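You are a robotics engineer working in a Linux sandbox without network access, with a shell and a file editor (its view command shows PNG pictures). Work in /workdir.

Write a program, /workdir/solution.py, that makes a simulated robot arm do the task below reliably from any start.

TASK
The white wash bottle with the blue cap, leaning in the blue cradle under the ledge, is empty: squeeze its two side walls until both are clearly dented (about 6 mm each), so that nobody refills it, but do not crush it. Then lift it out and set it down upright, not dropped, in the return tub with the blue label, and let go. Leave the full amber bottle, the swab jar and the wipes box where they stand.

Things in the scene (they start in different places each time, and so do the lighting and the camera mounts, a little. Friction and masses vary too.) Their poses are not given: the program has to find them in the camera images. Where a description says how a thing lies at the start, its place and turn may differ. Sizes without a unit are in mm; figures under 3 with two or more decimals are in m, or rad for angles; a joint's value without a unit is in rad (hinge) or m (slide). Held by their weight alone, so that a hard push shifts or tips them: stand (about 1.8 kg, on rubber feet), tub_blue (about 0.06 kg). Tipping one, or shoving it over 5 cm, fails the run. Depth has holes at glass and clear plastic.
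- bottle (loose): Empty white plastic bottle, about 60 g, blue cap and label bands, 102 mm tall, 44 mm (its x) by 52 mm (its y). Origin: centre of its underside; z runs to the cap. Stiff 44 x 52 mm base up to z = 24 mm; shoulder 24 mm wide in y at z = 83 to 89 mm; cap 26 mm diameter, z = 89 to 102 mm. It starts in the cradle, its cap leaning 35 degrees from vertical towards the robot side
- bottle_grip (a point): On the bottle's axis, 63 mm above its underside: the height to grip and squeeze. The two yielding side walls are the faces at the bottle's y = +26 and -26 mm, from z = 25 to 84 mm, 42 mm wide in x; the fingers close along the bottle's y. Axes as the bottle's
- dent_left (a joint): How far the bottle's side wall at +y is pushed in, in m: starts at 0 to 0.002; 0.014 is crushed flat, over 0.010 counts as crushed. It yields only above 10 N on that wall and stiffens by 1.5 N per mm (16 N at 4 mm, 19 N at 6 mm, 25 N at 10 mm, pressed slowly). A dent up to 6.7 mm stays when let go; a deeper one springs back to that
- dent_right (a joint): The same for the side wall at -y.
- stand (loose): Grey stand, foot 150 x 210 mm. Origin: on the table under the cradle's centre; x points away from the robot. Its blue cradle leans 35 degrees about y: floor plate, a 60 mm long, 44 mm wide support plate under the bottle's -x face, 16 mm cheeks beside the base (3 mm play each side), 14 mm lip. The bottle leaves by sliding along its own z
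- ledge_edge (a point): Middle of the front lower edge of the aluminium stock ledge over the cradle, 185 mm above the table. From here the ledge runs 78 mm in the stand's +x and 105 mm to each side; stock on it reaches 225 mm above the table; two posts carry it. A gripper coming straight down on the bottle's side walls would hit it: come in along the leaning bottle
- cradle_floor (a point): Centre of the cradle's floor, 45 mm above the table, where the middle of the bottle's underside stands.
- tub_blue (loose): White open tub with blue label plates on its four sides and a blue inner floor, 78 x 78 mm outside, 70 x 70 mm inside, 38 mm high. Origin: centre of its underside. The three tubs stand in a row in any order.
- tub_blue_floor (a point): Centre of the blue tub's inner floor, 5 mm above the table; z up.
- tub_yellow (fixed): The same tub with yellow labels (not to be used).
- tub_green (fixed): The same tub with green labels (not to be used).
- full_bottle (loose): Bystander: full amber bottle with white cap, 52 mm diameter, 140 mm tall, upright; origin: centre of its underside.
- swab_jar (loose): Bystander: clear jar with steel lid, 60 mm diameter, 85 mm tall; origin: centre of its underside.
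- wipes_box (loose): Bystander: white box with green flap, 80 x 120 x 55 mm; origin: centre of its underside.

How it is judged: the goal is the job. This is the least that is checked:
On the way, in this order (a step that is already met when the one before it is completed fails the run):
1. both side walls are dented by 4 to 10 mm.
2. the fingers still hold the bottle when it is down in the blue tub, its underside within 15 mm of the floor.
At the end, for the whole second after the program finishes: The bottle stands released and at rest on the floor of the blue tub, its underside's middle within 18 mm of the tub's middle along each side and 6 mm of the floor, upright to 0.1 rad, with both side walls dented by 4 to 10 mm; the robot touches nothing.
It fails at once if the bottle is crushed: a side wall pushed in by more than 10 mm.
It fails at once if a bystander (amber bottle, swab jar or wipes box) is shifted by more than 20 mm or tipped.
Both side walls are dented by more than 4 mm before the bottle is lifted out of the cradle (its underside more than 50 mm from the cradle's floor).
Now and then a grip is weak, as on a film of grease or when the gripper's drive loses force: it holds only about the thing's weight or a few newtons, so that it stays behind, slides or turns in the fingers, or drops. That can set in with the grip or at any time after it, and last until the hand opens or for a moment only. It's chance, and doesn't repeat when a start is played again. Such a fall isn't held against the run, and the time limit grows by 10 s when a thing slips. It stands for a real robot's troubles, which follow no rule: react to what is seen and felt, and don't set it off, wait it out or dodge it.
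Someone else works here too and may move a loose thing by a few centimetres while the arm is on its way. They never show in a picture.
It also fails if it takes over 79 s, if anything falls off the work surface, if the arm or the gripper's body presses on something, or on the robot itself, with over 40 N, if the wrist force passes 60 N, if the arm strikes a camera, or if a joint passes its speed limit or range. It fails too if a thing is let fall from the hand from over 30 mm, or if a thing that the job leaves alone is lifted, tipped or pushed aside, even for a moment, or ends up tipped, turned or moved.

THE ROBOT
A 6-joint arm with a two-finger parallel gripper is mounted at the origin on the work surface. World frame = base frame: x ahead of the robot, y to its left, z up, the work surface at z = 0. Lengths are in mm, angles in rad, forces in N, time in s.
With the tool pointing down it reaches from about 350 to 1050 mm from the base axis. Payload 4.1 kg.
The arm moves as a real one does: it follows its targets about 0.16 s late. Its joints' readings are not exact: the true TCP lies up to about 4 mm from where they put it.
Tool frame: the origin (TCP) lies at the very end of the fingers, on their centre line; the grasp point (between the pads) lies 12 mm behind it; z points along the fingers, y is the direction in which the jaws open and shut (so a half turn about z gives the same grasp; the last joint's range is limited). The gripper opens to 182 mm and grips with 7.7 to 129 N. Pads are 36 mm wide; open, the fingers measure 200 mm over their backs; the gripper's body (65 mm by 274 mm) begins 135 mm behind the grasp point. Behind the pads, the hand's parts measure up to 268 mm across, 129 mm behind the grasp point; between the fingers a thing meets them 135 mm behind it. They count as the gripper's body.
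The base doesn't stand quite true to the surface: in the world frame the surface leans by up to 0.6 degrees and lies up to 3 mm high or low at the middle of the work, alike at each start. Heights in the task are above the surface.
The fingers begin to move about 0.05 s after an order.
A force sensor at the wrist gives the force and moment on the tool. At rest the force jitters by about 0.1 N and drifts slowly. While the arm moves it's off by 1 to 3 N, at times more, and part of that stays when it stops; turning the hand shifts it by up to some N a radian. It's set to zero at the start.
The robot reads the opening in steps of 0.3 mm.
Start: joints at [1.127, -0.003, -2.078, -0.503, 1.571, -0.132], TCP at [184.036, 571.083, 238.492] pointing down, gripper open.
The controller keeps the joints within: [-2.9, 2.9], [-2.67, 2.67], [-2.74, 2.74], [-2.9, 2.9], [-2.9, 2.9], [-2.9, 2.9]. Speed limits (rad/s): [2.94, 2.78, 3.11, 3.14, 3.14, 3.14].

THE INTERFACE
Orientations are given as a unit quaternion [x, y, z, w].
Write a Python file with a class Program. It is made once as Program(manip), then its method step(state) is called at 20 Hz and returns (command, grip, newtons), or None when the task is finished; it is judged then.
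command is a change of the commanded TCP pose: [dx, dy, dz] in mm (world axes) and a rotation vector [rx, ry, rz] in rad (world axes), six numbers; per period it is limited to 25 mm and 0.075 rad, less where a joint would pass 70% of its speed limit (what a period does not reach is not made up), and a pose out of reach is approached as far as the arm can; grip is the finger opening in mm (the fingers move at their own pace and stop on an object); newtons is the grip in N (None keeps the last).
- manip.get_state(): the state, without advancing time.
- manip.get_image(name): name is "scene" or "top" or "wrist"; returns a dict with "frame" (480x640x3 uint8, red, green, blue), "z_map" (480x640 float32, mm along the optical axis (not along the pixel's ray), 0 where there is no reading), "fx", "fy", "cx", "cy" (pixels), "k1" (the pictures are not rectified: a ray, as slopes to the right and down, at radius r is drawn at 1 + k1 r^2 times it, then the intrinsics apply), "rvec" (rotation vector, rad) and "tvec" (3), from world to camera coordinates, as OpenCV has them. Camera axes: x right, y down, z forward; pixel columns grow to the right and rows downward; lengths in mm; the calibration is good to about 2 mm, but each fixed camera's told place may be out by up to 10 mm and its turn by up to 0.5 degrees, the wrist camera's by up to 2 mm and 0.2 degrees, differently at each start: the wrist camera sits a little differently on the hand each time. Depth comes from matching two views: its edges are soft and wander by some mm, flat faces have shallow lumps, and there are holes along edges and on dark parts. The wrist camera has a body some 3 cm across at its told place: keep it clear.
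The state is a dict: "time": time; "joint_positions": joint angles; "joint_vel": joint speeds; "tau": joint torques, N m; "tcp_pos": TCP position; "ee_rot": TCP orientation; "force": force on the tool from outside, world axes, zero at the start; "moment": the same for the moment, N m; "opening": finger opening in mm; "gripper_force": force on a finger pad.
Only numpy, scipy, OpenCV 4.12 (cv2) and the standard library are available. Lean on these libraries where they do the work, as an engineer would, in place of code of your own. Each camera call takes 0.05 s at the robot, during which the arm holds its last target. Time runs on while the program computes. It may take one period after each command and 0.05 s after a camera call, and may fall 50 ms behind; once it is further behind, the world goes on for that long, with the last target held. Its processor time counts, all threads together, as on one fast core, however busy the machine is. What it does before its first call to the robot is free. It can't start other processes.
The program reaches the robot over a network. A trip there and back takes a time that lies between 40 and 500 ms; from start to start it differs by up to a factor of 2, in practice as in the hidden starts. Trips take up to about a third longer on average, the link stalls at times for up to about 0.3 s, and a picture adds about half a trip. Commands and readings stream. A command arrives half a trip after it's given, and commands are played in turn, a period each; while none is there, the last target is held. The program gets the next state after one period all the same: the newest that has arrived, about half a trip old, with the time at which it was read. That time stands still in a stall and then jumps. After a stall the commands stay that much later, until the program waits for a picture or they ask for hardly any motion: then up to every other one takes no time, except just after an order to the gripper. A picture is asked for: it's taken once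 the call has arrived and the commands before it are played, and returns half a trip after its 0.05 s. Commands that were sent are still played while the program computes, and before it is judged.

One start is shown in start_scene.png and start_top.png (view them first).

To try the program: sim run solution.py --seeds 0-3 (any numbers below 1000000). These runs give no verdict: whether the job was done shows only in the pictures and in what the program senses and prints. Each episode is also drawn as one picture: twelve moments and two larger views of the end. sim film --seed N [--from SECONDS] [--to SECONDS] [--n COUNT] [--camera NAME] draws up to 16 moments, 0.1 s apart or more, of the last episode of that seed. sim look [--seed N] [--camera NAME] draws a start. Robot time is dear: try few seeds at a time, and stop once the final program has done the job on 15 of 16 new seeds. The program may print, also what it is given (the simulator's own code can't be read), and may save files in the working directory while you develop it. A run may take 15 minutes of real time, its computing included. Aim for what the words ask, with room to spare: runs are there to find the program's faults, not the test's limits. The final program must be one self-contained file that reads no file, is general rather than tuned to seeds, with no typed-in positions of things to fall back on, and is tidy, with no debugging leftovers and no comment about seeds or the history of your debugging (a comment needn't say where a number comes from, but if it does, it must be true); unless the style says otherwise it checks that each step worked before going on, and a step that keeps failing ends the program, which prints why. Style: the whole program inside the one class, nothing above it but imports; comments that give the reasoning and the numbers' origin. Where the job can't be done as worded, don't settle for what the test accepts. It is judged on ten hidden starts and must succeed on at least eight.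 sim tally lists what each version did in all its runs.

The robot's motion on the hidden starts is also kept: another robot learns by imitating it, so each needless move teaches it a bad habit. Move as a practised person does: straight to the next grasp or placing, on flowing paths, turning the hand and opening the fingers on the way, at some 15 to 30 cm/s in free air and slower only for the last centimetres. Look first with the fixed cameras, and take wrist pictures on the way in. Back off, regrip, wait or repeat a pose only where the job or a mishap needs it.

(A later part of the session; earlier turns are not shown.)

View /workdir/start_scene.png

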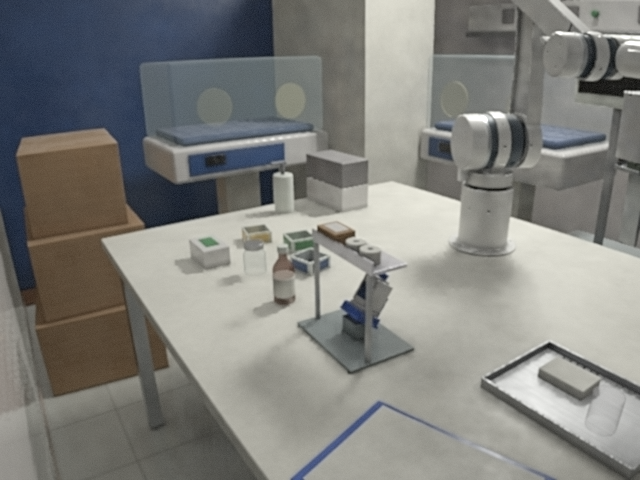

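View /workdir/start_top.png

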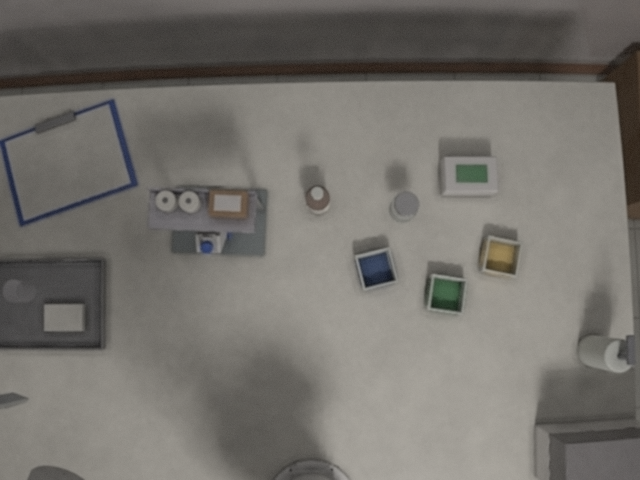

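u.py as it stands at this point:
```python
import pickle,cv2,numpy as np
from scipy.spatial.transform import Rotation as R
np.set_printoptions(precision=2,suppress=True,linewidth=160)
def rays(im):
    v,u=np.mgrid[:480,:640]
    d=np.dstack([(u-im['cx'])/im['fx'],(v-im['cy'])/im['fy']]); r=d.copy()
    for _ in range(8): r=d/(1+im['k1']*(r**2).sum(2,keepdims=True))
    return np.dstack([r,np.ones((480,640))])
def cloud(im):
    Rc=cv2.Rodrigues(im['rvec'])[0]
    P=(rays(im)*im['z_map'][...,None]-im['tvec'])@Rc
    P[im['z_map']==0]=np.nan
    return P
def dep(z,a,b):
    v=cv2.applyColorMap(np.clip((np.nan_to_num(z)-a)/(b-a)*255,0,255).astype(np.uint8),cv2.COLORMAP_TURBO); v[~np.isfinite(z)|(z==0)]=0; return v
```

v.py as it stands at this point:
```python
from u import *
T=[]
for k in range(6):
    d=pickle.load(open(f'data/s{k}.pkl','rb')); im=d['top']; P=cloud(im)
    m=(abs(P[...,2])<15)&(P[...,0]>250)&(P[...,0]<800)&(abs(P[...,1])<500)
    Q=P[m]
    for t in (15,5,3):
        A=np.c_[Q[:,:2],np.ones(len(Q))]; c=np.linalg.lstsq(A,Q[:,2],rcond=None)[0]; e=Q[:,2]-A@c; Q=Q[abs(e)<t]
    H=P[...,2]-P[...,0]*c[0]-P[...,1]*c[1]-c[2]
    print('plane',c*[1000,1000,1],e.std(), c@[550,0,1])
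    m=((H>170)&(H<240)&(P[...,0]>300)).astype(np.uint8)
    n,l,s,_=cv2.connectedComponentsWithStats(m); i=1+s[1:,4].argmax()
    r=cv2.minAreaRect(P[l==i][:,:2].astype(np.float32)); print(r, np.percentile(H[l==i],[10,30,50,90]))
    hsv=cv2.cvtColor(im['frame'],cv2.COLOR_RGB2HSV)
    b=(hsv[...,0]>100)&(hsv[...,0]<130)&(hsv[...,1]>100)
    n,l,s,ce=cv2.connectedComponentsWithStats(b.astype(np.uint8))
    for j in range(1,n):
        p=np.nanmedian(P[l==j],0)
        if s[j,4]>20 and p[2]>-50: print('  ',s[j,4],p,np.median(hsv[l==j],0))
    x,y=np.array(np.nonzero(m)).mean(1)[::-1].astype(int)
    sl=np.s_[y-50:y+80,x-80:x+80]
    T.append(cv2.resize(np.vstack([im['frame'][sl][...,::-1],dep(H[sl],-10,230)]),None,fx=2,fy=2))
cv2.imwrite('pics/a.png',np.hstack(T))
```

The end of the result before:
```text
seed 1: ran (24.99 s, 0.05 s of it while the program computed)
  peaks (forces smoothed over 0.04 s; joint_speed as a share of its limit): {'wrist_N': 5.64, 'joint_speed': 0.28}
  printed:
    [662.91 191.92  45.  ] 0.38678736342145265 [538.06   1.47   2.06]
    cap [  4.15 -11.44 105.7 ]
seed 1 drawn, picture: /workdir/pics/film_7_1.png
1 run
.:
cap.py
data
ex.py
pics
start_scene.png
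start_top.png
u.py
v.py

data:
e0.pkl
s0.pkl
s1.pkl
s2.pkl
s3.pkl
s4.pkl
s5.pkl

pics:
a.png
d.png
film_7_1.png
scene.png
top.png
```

```bash
cd /workdir; cat > v.py <<'E'
from u import *
log,ims=pickle.load(open('data/e0.pkl','rb'))
T=[]
for c,im,st,p,q in ims[1:]:
    T.append(im['frame'][...,::-1]); print(c,st['time'],st['tcp_pos'],p)
    if c=='wrist':
        Rc=cv2.Rodrigues(im['rvec'])[0];pc=-Rc.T@im['tvec']; print('   ',R.from_quat(q).inv().apply(pc-p))
T+=[T[0]*0]*(12-len(T))
cv2.imwrite('pics/a.png',np.vstack([np.hstack(T[i*3:i*3+3]) for i in range(4)]))
for l in log[120:290:2]:
    Q=R.from_quat(l['ee_rot'])
    print(f"{l['time']:.2f} co {l['co']:.1f} op {l['opening']:.1f} gf {l['gripper_force']:.1f}",Q.inv().apply(l['force']),l['tcp_pos']-l['cmd'], Q.inv().apply(l['moment']))
E
python3 v.py
```

View /workdir/pics/a.png

View /workdir/pics/film_7_1.png

```text
wrist 3.4083 [559.94 150.81 200.87] [561.98 150.81 200.64]
    [  77.8    13.47 -246.58]
wrist 4.35 [562.14 151.41 201.38] [561.98 150.81 200.64]
    [  80.36   19.22 -244.47]
wrist 6.0667 [591.34 163.25 156.51] [591.2  162.71 155.59]
    [  80.35   19.37 -244.66]
wrist 8.3167 [642.24 171.51  93.71] [642.08 171.08  92.76]
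    [  80.39   19.35 -244.69]
scene 8.65 [642.23 171.52  93.7 ] [642.08 171.08  92.76]
wrist 13.5 [642.92 171.54  93.63] [642.08 171.08  92.76]
    [  80.72   19.53 -244.32]
wrist 16.2417 [589.68 150.07 174.33] [589.49 149.66 173.86]
    [  80.32   19.43 -244.26]
wrist 19.4583 [508.22   2.03 201.56] [508.06   1.47 200.  ]
    [  79.2    19.1  -245.42]
top 19.7667 [508.37   1.91 201.34] [508.06   1.47 200.  ]
scene 20.1083 [508.22   1.91 200.69] [508.06   1.47 200.  ]
wrist 21.85 [508.7    1.84 131.1 ] [508.06   1.47 130.  ]
    [  80.09   19.31 -245.21]
wrist 23.6083 [538.26   1.93 110.8 ] [538.06   1.47 110.  ]
    [  79.77   19.27 -244.84]
7.26 co 90.0 op 89.9 gf 0.0 [-6.72 -0.45 -1.46] [-15.23  -2.12  19.55] [-0.01 -1.05  0.01]
7.38 co 90.0 op 89.9 gf 0.0 [-6.69 -0.78 -2.  ] [-12.43  -1.65  16.06] [ 0.01 -1.07  0.02]
7.47 co 90.0 op 89.9 gf 0.0 [-5.81 -0.35 -1.91] [-10.19  -1.27  13.3 ] [-0.01 -1.06  0.01]
7.56 co 90.0 op 89.9 gf 0.0 [-6.76 -0.73 -1.45] [-7.22 -0.78  9.65] [-0.   -1.04  0.02]
7.63 co 90.0 op 89.9 gf 0.0 [-6.59 -0.84 -1.36] [-4.77 -0.38  6.61] [ 0.01 -1.07  0.02]
7.75 co 90.0 op 89.9 gf 0.0 [-6.17 -0.27 -2.05] [-1.89  0.08  3.16] [-0.01 -1.06  0.02]
7.84 co 90.0 op 89.9 gf 0.0 [-6.15 -1.27 -1.57] [-0.51  0.32  1.49] [-0.   -1.05  0.01]
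7.97 co 90.0 op 89.9 gf 0.0 [-6.07 -0.68 -1.4 ] [0.1  0.44 0.86] [-0.02 -1.05  0.01]
8.75 co 56.0 op 89.9 gf 0.0 [-6.1  -0.67 -1.61] [0.16 0.44 0.94] [ 0.01 -1.05  0.02]
8.85 co 56.0 op 89.9 gf 0.0 [-5.83 -0.64 -1.83] [0.16 0.44 0.92] [-0.01 -1.03  0.01]
8.95 co 56.0 op 78.1 gf 0.0 [-6.36 -0.8  -1.44] [-0.01  0.43  0.43] [-0.01 -1.06  0.02]
9.05 co 56.0 op 59.7 gf 0.0 [-6.25 -0.75 -1.47] [-0.05  0.42  0.27] [ 0.   -1.06  0.02]
9.15 co 56.0 op 56.5 gf 0.0 [-6.13 -0.76 -1.5 ] [-0.06  0.43  0.25] [-0.02 -1.06  0.02]
9.23 co 56.0 op 56.0 gf 0.0 [-6.19 -0.83 -1.55] [-0.06  0.43  0.25] [-0.02 -1.06  0.03]
9.31 co 56.0 op 56.0 gf 0.0 [-6.23 -0.8  -1.51] [-0.07  0.42  0.25] [ 0.   -1.06  0.02]
9.41 co 56.0 op 56.0 gf 0.0 [-6.1  -0.81 -1.61] [-0.07  0.43  0.26] [-0.01 -1.05  0.01]
9.55 co 56.0 op 56.0 gf 0.0 [-5.87 -0.98 -1.54] [0.41 0.46 0.57] [-0.01 -1.04  0.01]
9.65 co 56.0 op 56.0 gf 0.0 [-6.09 -0.81 -1.57] [0.8  0.47 0.81] [ 0.   -1.06  0.01]
9.75 co 55.0 op 56.0 gf 0.0 [-6.08 -0.87 -1.69] [0.81 0.47 0.82] [-0.01 -1.06  0.  ]
9.86 co 54.0 op 56.0 gf 0.0 [-6.15 -0.98 -1.63] [0.8  0.47 0.81] [-0.   -1.07  0.01]
9.93 co 53.0 op 55.8 gf 0.0 [-6.02 -0.99 -1.54] [0.81 0.47 0.81] [ 0.01 -1.05  0.01]
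10.04 co 52.0 op 54.7 gf 0.0 [-6.15 -0.78 -1.6 ] [0.81 0.47 0.82] [-0.01 -1.06  0.01]
10.12 co 51.0 op 53.9 gf 0.0 [-6.25 -0.9  -1.52] [0.81 0.47 0.81] [ 0.   -1.05  0.02]
10.25 co 50.0 op 52.6 gf 0.0 [-6.17 -0.86 -1.61] [0.82 0.47 0.82] [ 0.   -1.06  0.02]
10.34 co 49.0 op 51.5 gf 0.1 [-5.98 -0.48 -1.73] [0.81 0.47 0.81] [-0.09 -1.03  0.01]
10.46 co 48.0 op 50.8 gf 0.1 [-6.04 -0.76 -1.73] [0.81 0.47 0.82] [-0.07 -1.03  0.01]
10.54 co 47.0 op 50.0 gf 0.1 [-6.05 -0.59 -1.84] [0.81 0.47 0.82] [-0.07 -1.02 -0.  ]
10.65 co 46.0 op 48.9 gf 3.0 [-5.48 -1.24 -2.78] [0.82 0.5  0.84] [ 0.08 -0.92  0.05]
10.75 co 45.0 op 48.1 gf 12.7 [-4.7  -0.13 -4.12] [0.84 0.45 0.87] [-0.2  -0.66  0.05]
10.84 co 44.0 op 47.3 gf 13.4 [-4.79 -0.14 -4.24] [0.84 0.46 0.87] [-0.23 -0.66  0.04]
10.94 co 43.0 op 46.3 gf 14.1 [-4.71 -0.19 -4.46] [0.85 0.47 0.87] [-0.22 -0.68  0.03]
11.06 co 42.0 op 45.2 gf 14.8 [-4.76 -0.16 -4.45] [0.84 0.46 0.87] [-0.23 -0.67  0.03]
11.11 co 41.0 op 44.7 gf 15.2 [-4.65 -0.21 -4.54] [0.84 0.46 0.86] [-0.23 -0.68  0.04]
11.24 co 40.0 op 43.4 gf 16.2 [-4.83 -0.25 -4.61] [0.84 0.46 0.87] [-0.24 -0.68  0.03]
11.33 co 39.0 op 42.3 gf 16.9 [-4.81 -0.18 -4.86] [0.84 0.46 0.86] [-0.25 -0.68  0.03]
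11.45 co 38.0 op 41.3 gf 17.7 [-4.78 -0.13 -4.96] [0.84 0.46 0.86] [-0.23 -0.68  0.03]
11.53 co 37.0 op 40.5 gf 18.4 [-4.81 -0.08 -5.11] [0.85 0.46 0.87] [-0.24 -0.7   0.03]
11.65 co 36.0 op 39.4 gf 19.0 [-4.81 -0.15 -5.19] [0.85 0.46 0.88] [-0.25 -0.69  0.03]
11.72 co 36.0 op 39.2 gf 19.0 [-4.81 -0.12 -5.27] [0.85 0.45 0.88] [-0.24 -0.69  0.04]
11.86 co 36.0 op 39.2 gf 19.0 [-4.82 -0.17 -5.24] [0.84 0.46 0.87] [-0.24 -0.7   0.03]
11.95 co 36.0 op 39.2 gf 19.0 [-4.91 -0.13 -5.3 ] [0.85 0.45 0.86] [-0.24 -0.69  0.03]
12.05 co 36.0 op 39.2 gf 19.0 [-4.87 -0.13 -5.29] [0.84 0.46 0.87] [-0.25 -0.7   0.04]
12.11 co 36.0 op 39.2 gf 19.0 [-4.93 -0.06 -5.28] [0.85 0.45 0.87] [-0.25 -0.7   0.04]
12.25 co 36.0 op 39.2 gf 19.0 [-4.75 -0.14 -5.15] [0.85 0.45 0.88] [-0.23 -0.69  0.04]
12.35 co 36.0 op 39.2 gf 19.0 [-4.8  -0.04 -5.24] [0.85 0.45 0.88] [-0.23 -0.7   0.04]
12.43 co 36.0 op 39.2 gf 19.0 [-4.87 -0.06 -5.27] [0.84 0.46 0.86] [-0.24 -0.69  0.04]
12.55 co 36.0 op 39.2 gf 19.0 [-4.82 -0.14 -5.25] [0.84 0.45 0.87] [-0.24 -0.69  0.03]
12.63 co 36.0 op 39.2 gf 19.0 [-4.78 -0.15 -5.36] [0.84 0.45 0.86] [-0.25 -0.7   0.03]
12.75 co 36.0 op 39.2 gf 19.0 [-4.89 -0.12 -5.25] [0.85 0.45 0.86] [-0.24 -0.69  0.02]
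12.85 co 36.0 op 39.2 gf 19.0 [-4.67 -0.2  -5.25] [0.84 0.45 0.86] [-0.24 -0.69  0.02]
12.93 co 36.0 op 39.2 gf 19.0 [-4.81 -0.06 -5.3 ] [0.84 0.47 0.88] [-0.24 -0.68  0.04]
13.05 co 36.0 op 39.2 gf 19.0 [-4.84 -0.14 -5.32] [0.84 0.45 0.87] [-0.24 -0.68  0.03]
13.14 co 36.0 op 39.2 gf 19.0 [-4.75 -0.13 -5.35] [0.83 0.46 0.86] [-0.24 -0.69  0.03]
13.59 co 30.0 op 39.2 gf 19.0 [-4.68 -0.05 -5.3 ] [0.84 0.44 0.87] [-0.25 -0.7   0.04]
13.68 co 30.0 op 39.2 gf 15.1 [-4.61 -0.16 -4.79] [0.84 0.45 0.86] [-0.23 -0.64  0.04]
13.80 co 30.0 op 39.4 gf 14.0 [-4.68 -0.23 -4.45] [0.85 0.45 0.88] [-0.22 -0.65  0.05]
13.90 co 30.0 op 39.4 gf 14.0 [-4.68 -0.26 -4.4 ] [0.85 0.46 0.87] [-0.22 -0.66  0.04]
14.00 co 30.0 op 39.4 gf 14.0 [-4.64 -0.18 -4.39] [0.84 0.45 0.86] [-0.23 -0.65  0.03]
14.08 co 30.0 op 39.4 gf 14.0 [-4.65 -0.25 -4.42] [ 1.51  0.73 -0.17] [-0.22 -0.66  0.04]
14.20 co 30.0 op 39.4 gf 14.0 [-4.69 -0.22 -4.34] [ 3.4   1.5  -3.07] [-0.21 -0.65  0.03]
14.29 co 30.0 op 39.4 gf 14.0 [-4.55 -0.3  -4.37] [ 6.31  2.68 -7.56] [-0.23 -0.67  0.03]
14.37 co 30.0 op 39.4 gf 14.0 [-4.77 -0.2  -4.36] [ 10.06   4.21 -13.36] [-0.21 -0.66  0.04]
14.51 co 30.0 op 39.4 gf 14.0 [-6.54 -1.26  0.4 ] [ 15.05   6.05 -18.25] [-0.02 -1.11  0.01]
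14.59 co 30.0 op 39.4 gf 14.0 [-9.31 -0.69  0.17] [ 18.77   7.96 -21.46] [-0.08 -2.13  0.09]
14.70 co 30.0 op 39.4 gf 14.0 [-6.18  2.93  0.22] [ 18.58   9.67 -23.85] [-1.19 -1.14  0.06]
14.80 co 30.0 op 39.4 gf 14.0 [-6.45 -1.68 -0.29] [ 18.45  11.36 -25.62] [ 0.15 -1.19  0.02]
14.90 co 30.0 op 39.4 gf 14.0 [-6.59  0.06 -0.98] [ 18.58  10.46 -26.73] [-0.04 -1.16  0.01]
14.98 co 30.0 op 39.4 gf 14.0 [-5.43 -0.35 -1.16] [ 19.32  10.12 -27.86] [ 0.02 -0.86  0.03]
15.08 co 30.0 op 39.4 gf 14.0 [-5.47 -0.28 -1.02] [ 18.83   8.89 -26.56] [-0.01 -0.92  0.03]
15.19 co 30.0 op 39.4 gf 14.0 [-6.95 -0.64 -0.38] [ 17.02   7.91 -23.59] [ 0.   -0.98  0.03]
15.30 co 30.0 op 39.4 gf 14.0 [-7.  -1.6 -0.6] [ 14.41   6.74 -19.69] [-0.   -1.16 -0.  ]
15.40 co 30.0 op 39.4 gf 14.0 [-6.01 -0.53 -1.2 ] [ 11.61   5.59 -15.27] [ 0.01 -1.16  0.01]
15.49 co 30.0 op 39.4 gf 14.0 [-6.56 -0.67 -1.39] [  8.44   4.42 -10.36] [ 0.01 -1.15  0.01]
15.53 co 30.0 op 39.4 gf 14.0 [-6.64 -1.34 -1.23] [ 6.89  3.78 -8.02] [ 0.03 -1.14  0.01]
15.69 co 30.0 op 39.4 gf 14.0 [-6.95 -1.04 -0.88] [ 2.46  1.48 -1.44] [ 0.01 -1.16  0.01]
15.81 co 30.0 op 39.4 gf 14.0 [-6.66 -1.01 -0.96] [0.89 0.58 0.82] [ 0.01 -1.15  0.02]
15.87 co 30.0 op 39.4 gf 14.0 [-6.84 -0.81 -1.24] [0.58 0.4  1.02] [-0.   -1.15  0.02]
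16.34 co 30.0 op 39.4 gf 14.0 [-6.79 -0.89 -1.02] [0.55 1.11 0.33] [-0.   -1.13  0.01]
16.43 co 30.0 op 39.4 gf 14.0 [-6.76 -0.94 -1.09] [ 1.64  3.12 -0.03] [-0.01 -1.13  0.01]
16.54 co 30.0 op 39.4 gf 14.0 [-6.64 -0.81 -1.54] [ 3.35  6.31 -0.64] [-0.02 -1.1   0.01]
16.62 co 30.0 op 39.4 gf 14.0 [-6.53 -0.84 -0.82] [ 5.22 10.6  -1.88] [-0.   -1.14  0.01]
16.75 co 30.0 op 39.4 gf 14.0 [-6.7  -1.17 -1.21] [ 6.67 14.63 -2.63] [-0.   -1.13 -0.  ]
16.83 co 30.0 op 39.4 gf 14.0 [-7.02 -0.92  0.31] [ 8.73 19.24 -2.76] [-0.02 -1.15  0.01]
16.93 co 30.0 op 39.4 gf 14.0 [-5.78 -0.69 -1.38] [11.39 22.74 -2.24] [-0.02 -1.07  0.01]
17.05 co 30.0 op 39.4 gf 14.0 [-6.44 -0.89 -0.38] [12.52 25.44 -3.91] [-0.01 -1.06  0.01]
```

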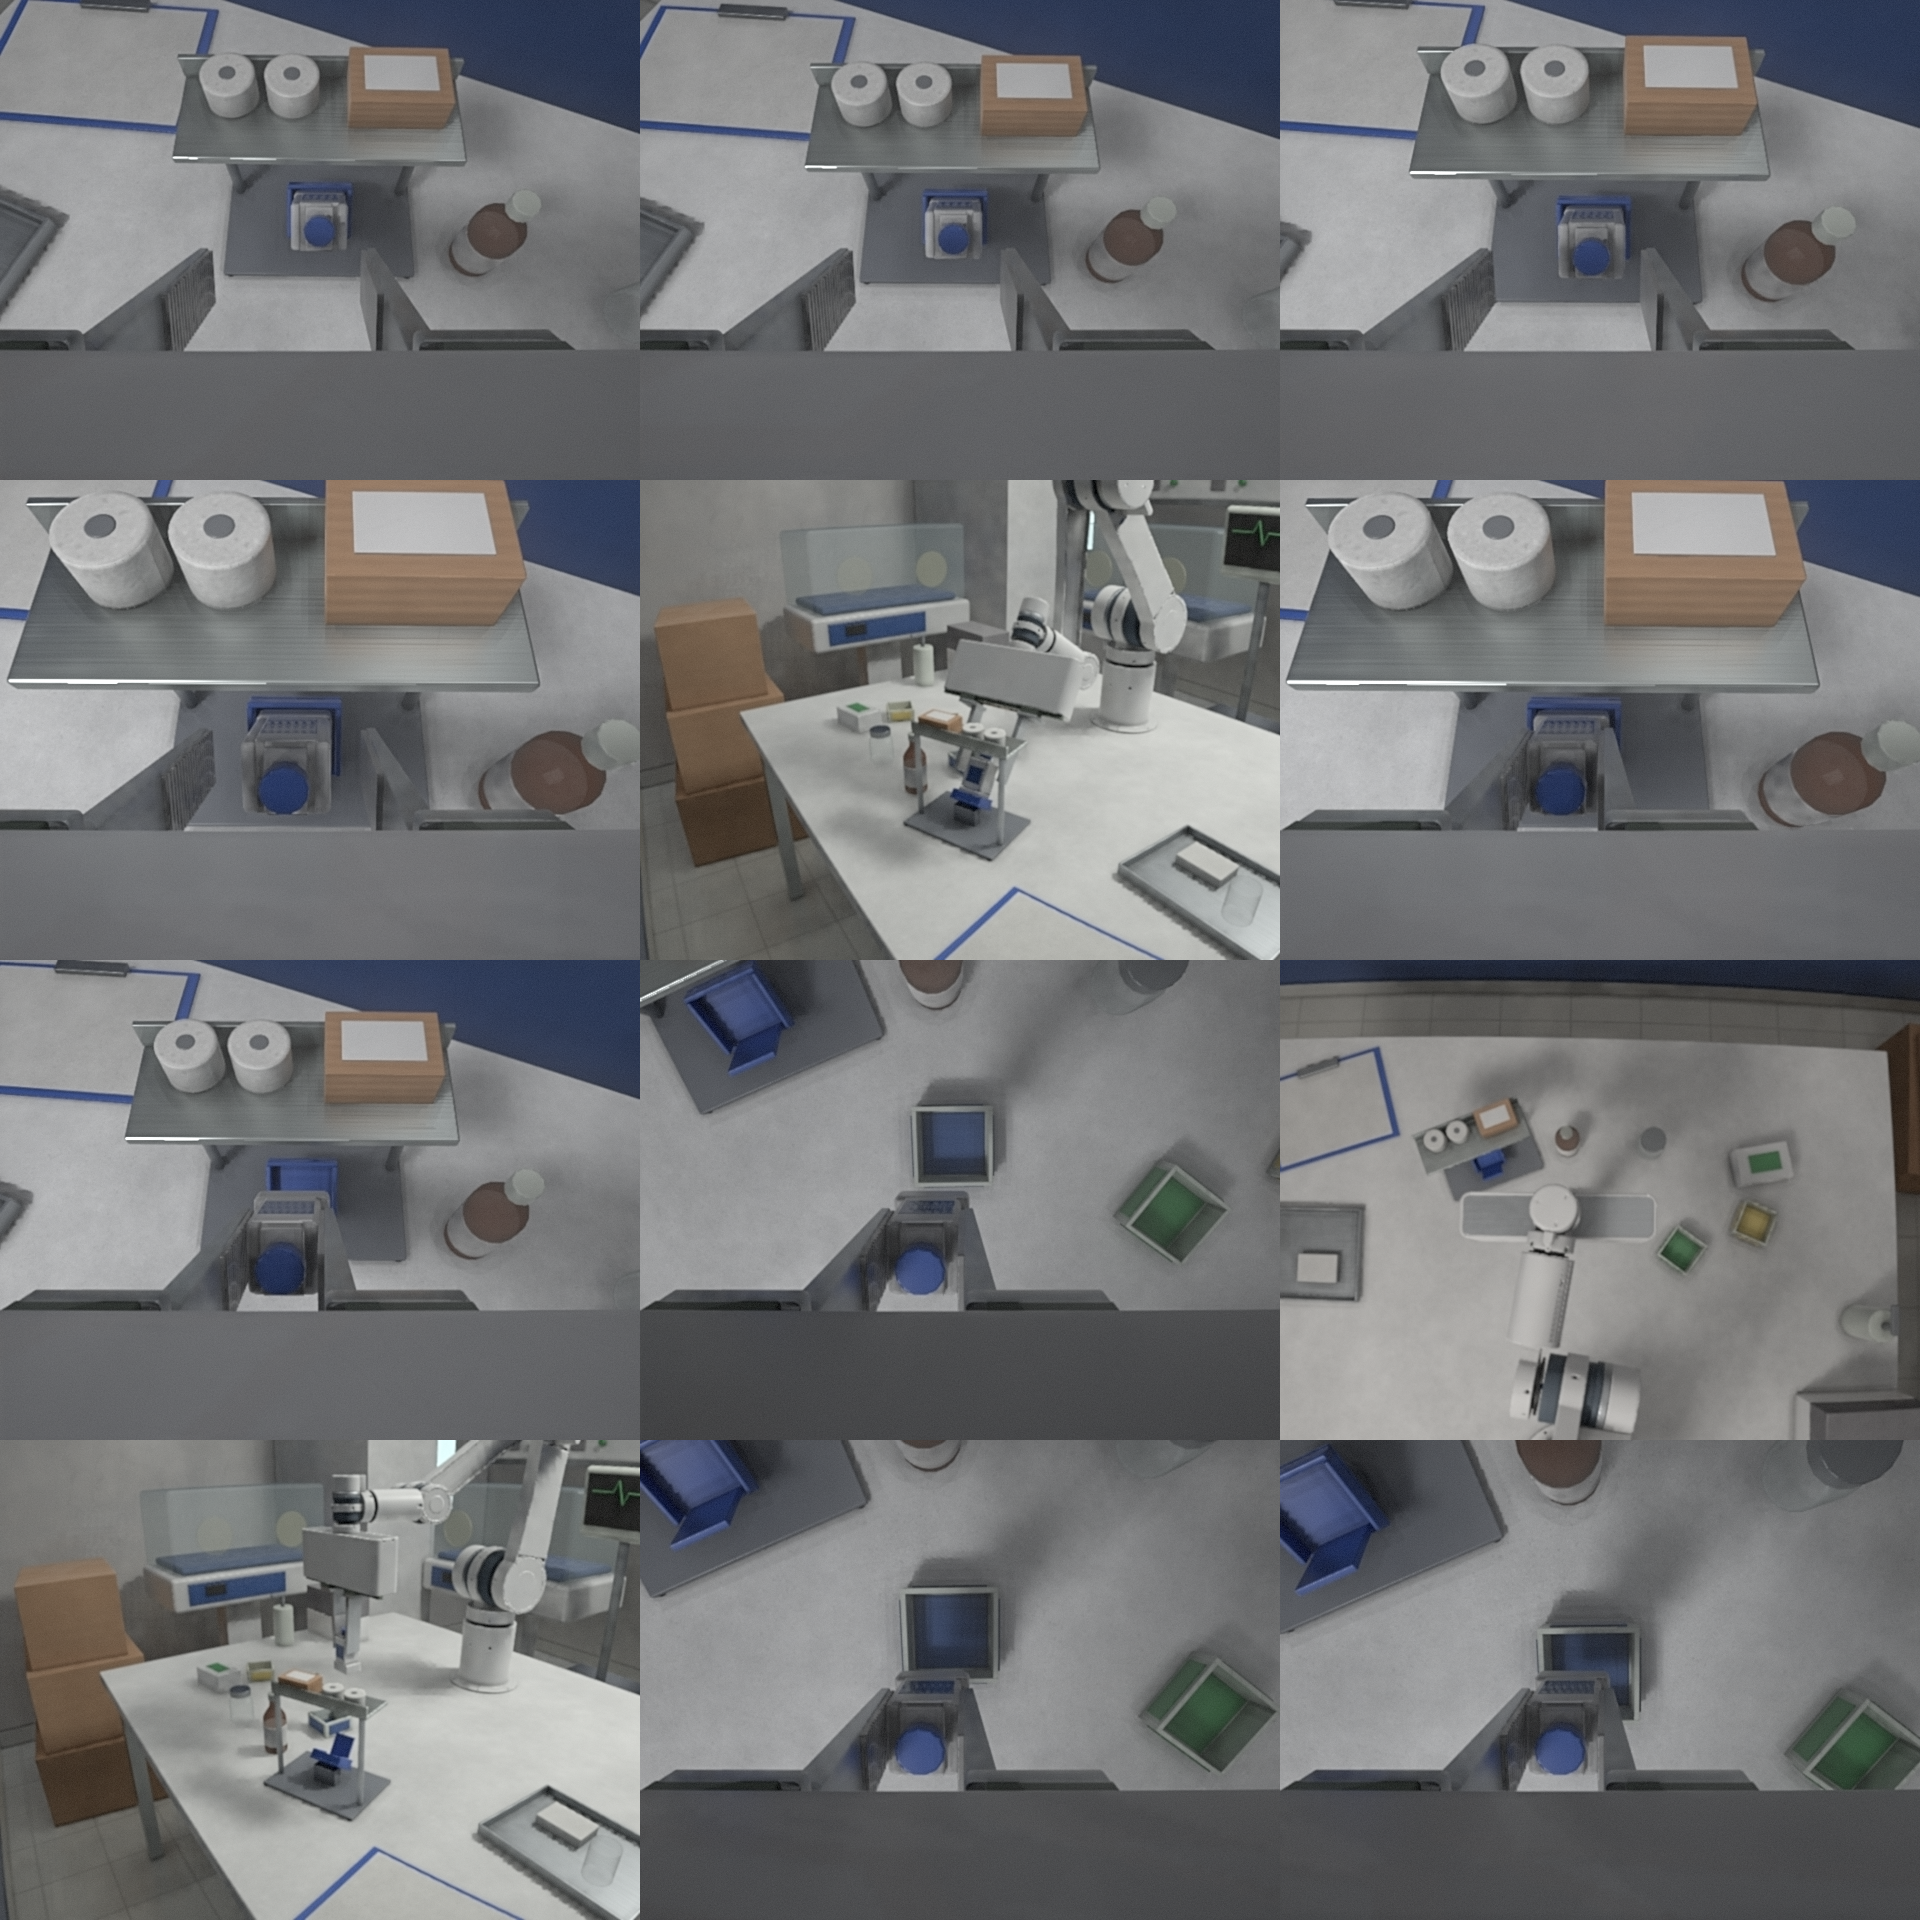

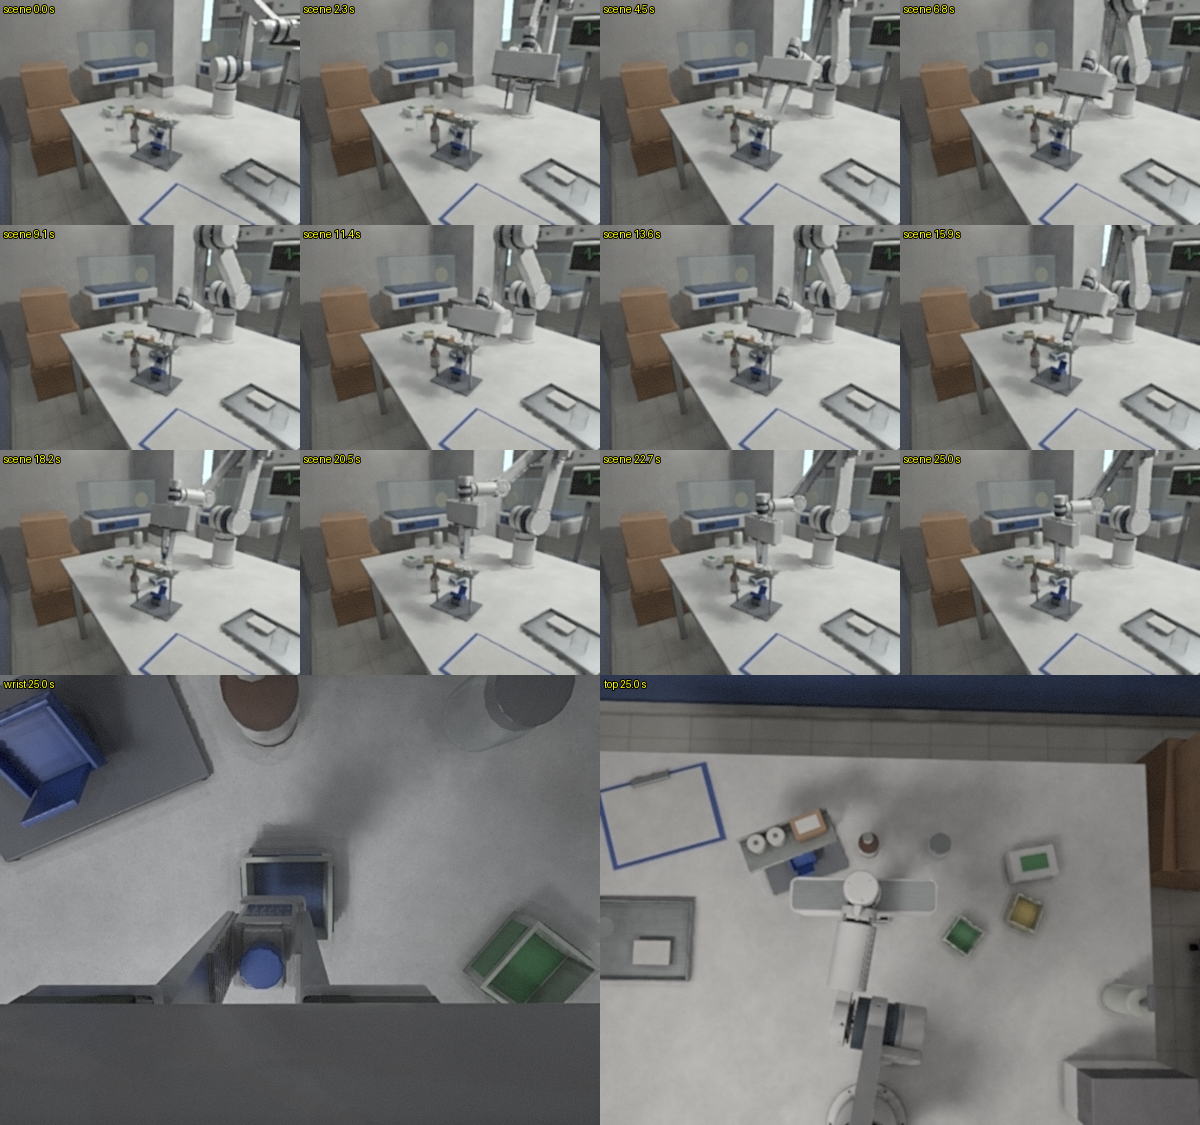

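```bash
cd /workdir; cat > v.py <<'E'
from u import *
log,ims=pickle.load(open('data/e0.pkl','rb'))
T=[]
def scat(L,col,ax,rng,s=3):
    img=np.full((int((rng[3]-rng[2])*s),int((rng[1]-rng[0])*s),3),255,np.uint8)
    for g in range(-200,300,10):
        cv2.line(img,(int((g-rng[0])*s),0),(int((g-rng[0])*s),999),(0,0,255) if g==0 else (225,225,225))
        cv2.line(img,(0,int((rng[3]-g)*s)),(999,int((rng[3]-g)*s)),(0,0,255) if g==0 else (225,225,225))
    u=((L[:,ax[0]]-rng[0])*s).astype(int);v=((rng[3]-L[:,ax[1]])*s).astype(int)
    k=(u>=0)&(v>=0)&(u<img.shape[1])&(v<img.shape[0]); img[v[k],u[k]]=col[k]
    return img
c,im,st,p,q=ims[4]; Q=R.from_quat(q); B=Q*R.from_euler('x',np.pi); o=st['tcp_pos']-B.apply([1,0,51])
for i in (3,4,8):
    c,im,st,p,q=ims[i]
    if i==8: B=R.from_quat(st['ee_rot'])*R.from_euler('x',np.pi); o=st['tcp_pos']-B.apply([1,0,51])
    L=(cloud(im)-o)@B.as_matrix(); f=im['frame'][...,::-1]
    sl=np.s_[180:360,200:380]
    k=abs(L[...,1])<12
    k2=(abs(L[...,0])<12)
    k3=L[...,2]>-5
    T.append(np.hstack([cv2.resize(cv2.convertScaleAbs(f[sl],alpha=1.7),(540,540)),cv2.resize(dep(L[...,2][sl],0,110),(540,540),interpolation=0),scat(L[k],f[k],(0,2),(-50,80,-20,160)),scat(L[k2],f[k2],(1,2),(-60,60,-20,160))]))
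cv2.imwrite('pics/a.png',np.vstack(T))
E
python3 v.py
```

View /workdir/pics/a.png

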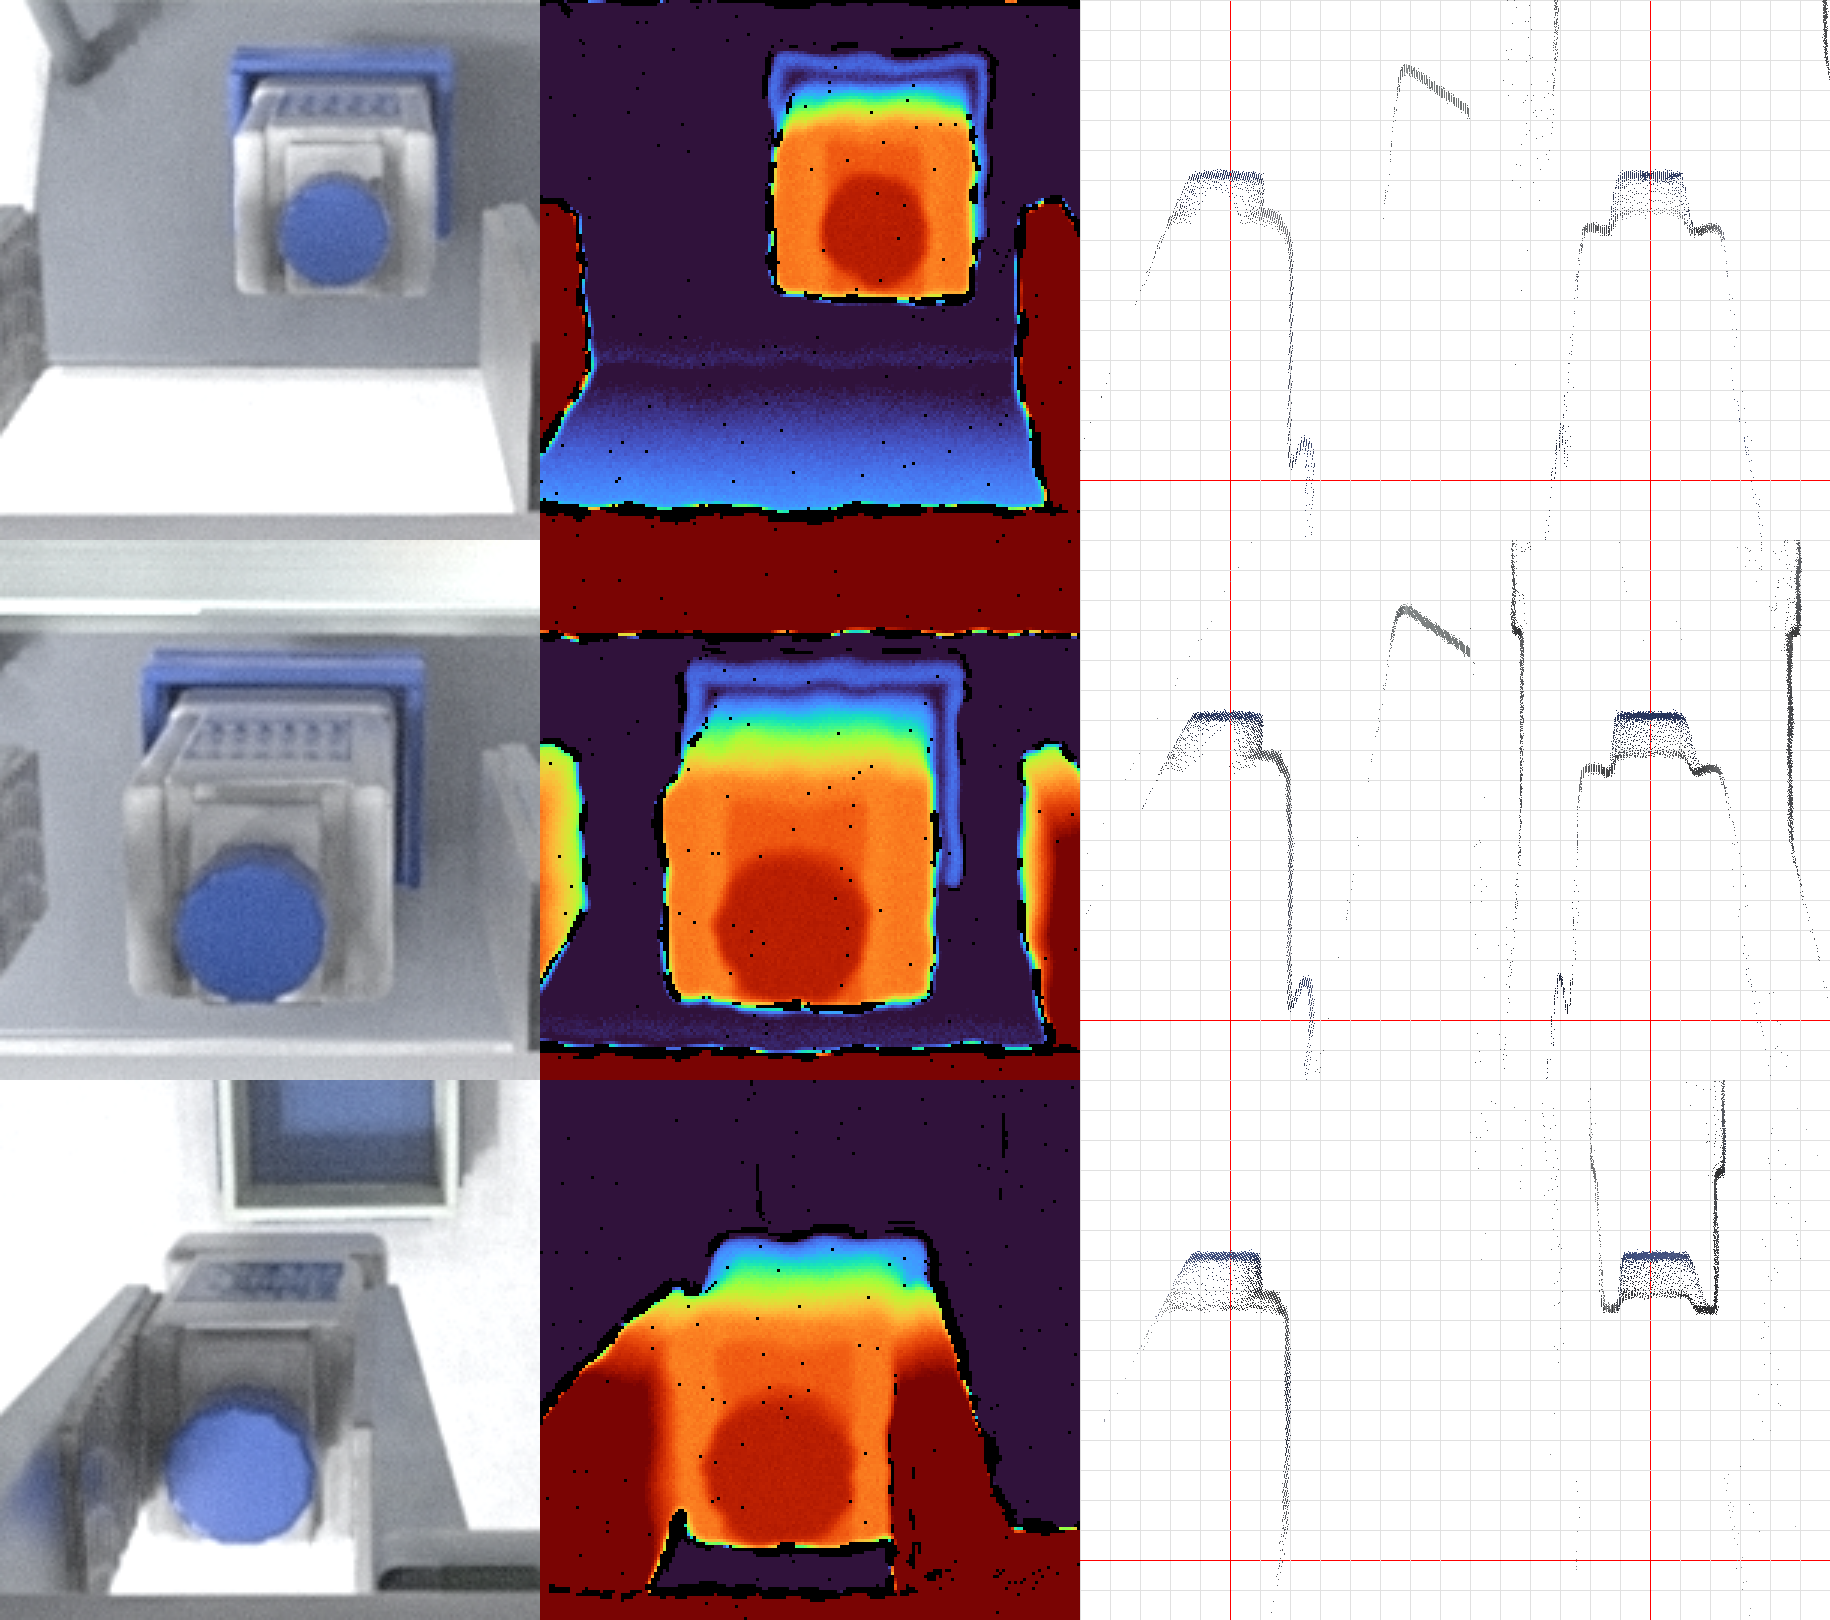

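```bash
cd /workdir; cat > v.py <<'E'
from u import *
from scipy.optimize import least_squares
log,ims=pickle.load(open('data/e0.pkl','rb'))
for c,im,st,p,q in ims:
    if c=='wrist':
        Rc=cv2.Rodrigues(im['rvec'])[0];pc=-Rc.T@im['tvec']; print(R.from_quat(st['ee_rot']).inv().apply(pc-st['tcp_pos']), st['joint_positions'])
q=np.array([l['joint_positions'] for l in log]);P=np.array([l['tcp_pos'] for l in log]);Z=R.from_quat([l['ee_rot'] for l in log]).apply([0,0,1])
def fk(x,q):
    h,a,b,d,e,t,s,f=x
    R1=R.from_euler('z',q[:,:1]); A=lambda v:R1*R.from_euler('y',v[:,None])
    p=np.array([0,0,h])+R1.apply([s,d,0])+A(q[:,1]).apply([0,0,a])+A(q[:,1]-q[:,2]).apply([0,0,b])+A(q[:,1]-q[:,2]+q[:,3]).apply([f,0,e])
    return p+Z*t
r=least_squares(lambda x:(fk(x,q)-P).ravel(),[300,400,400,80,100,400,0,0]); print(r.x,r.fun.std())
T=[]
for i in (8,11,12):
    im=ims[i][1];Pc=cloud(im);sl=np.s_[120:300,220:400]
    T.append(np.vstack([cv2.resize(im['frame'][sl][...,::-1],(540,540)),cv2.resize(dep(Pc[...,2][sl],-5,45),(540,540))]))
    print(np.nanmedian(Pc[150:250,100:200,2]),np.nanmedian(Pc[165:195,300:330,2]))
cv2.imwrite('pics/a.png',np.hstack(T))
E
python3 v.py
```

View /workdir/pics/a.png

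```text
[  78.66   14.82 -245.45] [ 0.01  0.21 -2.66 -1.88  1.78 -0.31]
[  79.97   19.75 -243.96] [ 0.01  0.22 -2.66 -1.88  1.78 -0.31]
[  79.98   19.81 -243.96] [ 0.04  0.45 -2.58 -2.04  1.77 -0.29]
[  79.99   19.75 -243.96] [ 0.05  0.7  -2.43 -2.14  1.76 -0.28]
[  79.99   19.76 -243.97] [ 0.05  0.7  -2.43 -2.14  1.76 -0.28]
[  80.03   19.76 -243.99] [ 0.01  0.36 -2.6  -1.97  1.79 -0.32]
[  79.82   19.69 -243.61] [-0.15 -0.17 -2.33 -0.59  1.57 -0.15]
[  79.97   19.75 -243.94] [-0.15 -0.02 -2.42 -0.83  1.57 -0.15]
[  79.95   19.78 -243.91] [-0.14  0.09 -2.37 -0.89  1.57 -0.14]
[311.58 448.26 426.54  78.7  222.74 315.54  -0.     0.  ] 2.0207824125968174e-13
4.746965994709761 9.732789272127544
4.491934623564744 9.391198582704547
4.347198371408501 5.870019743964536
```

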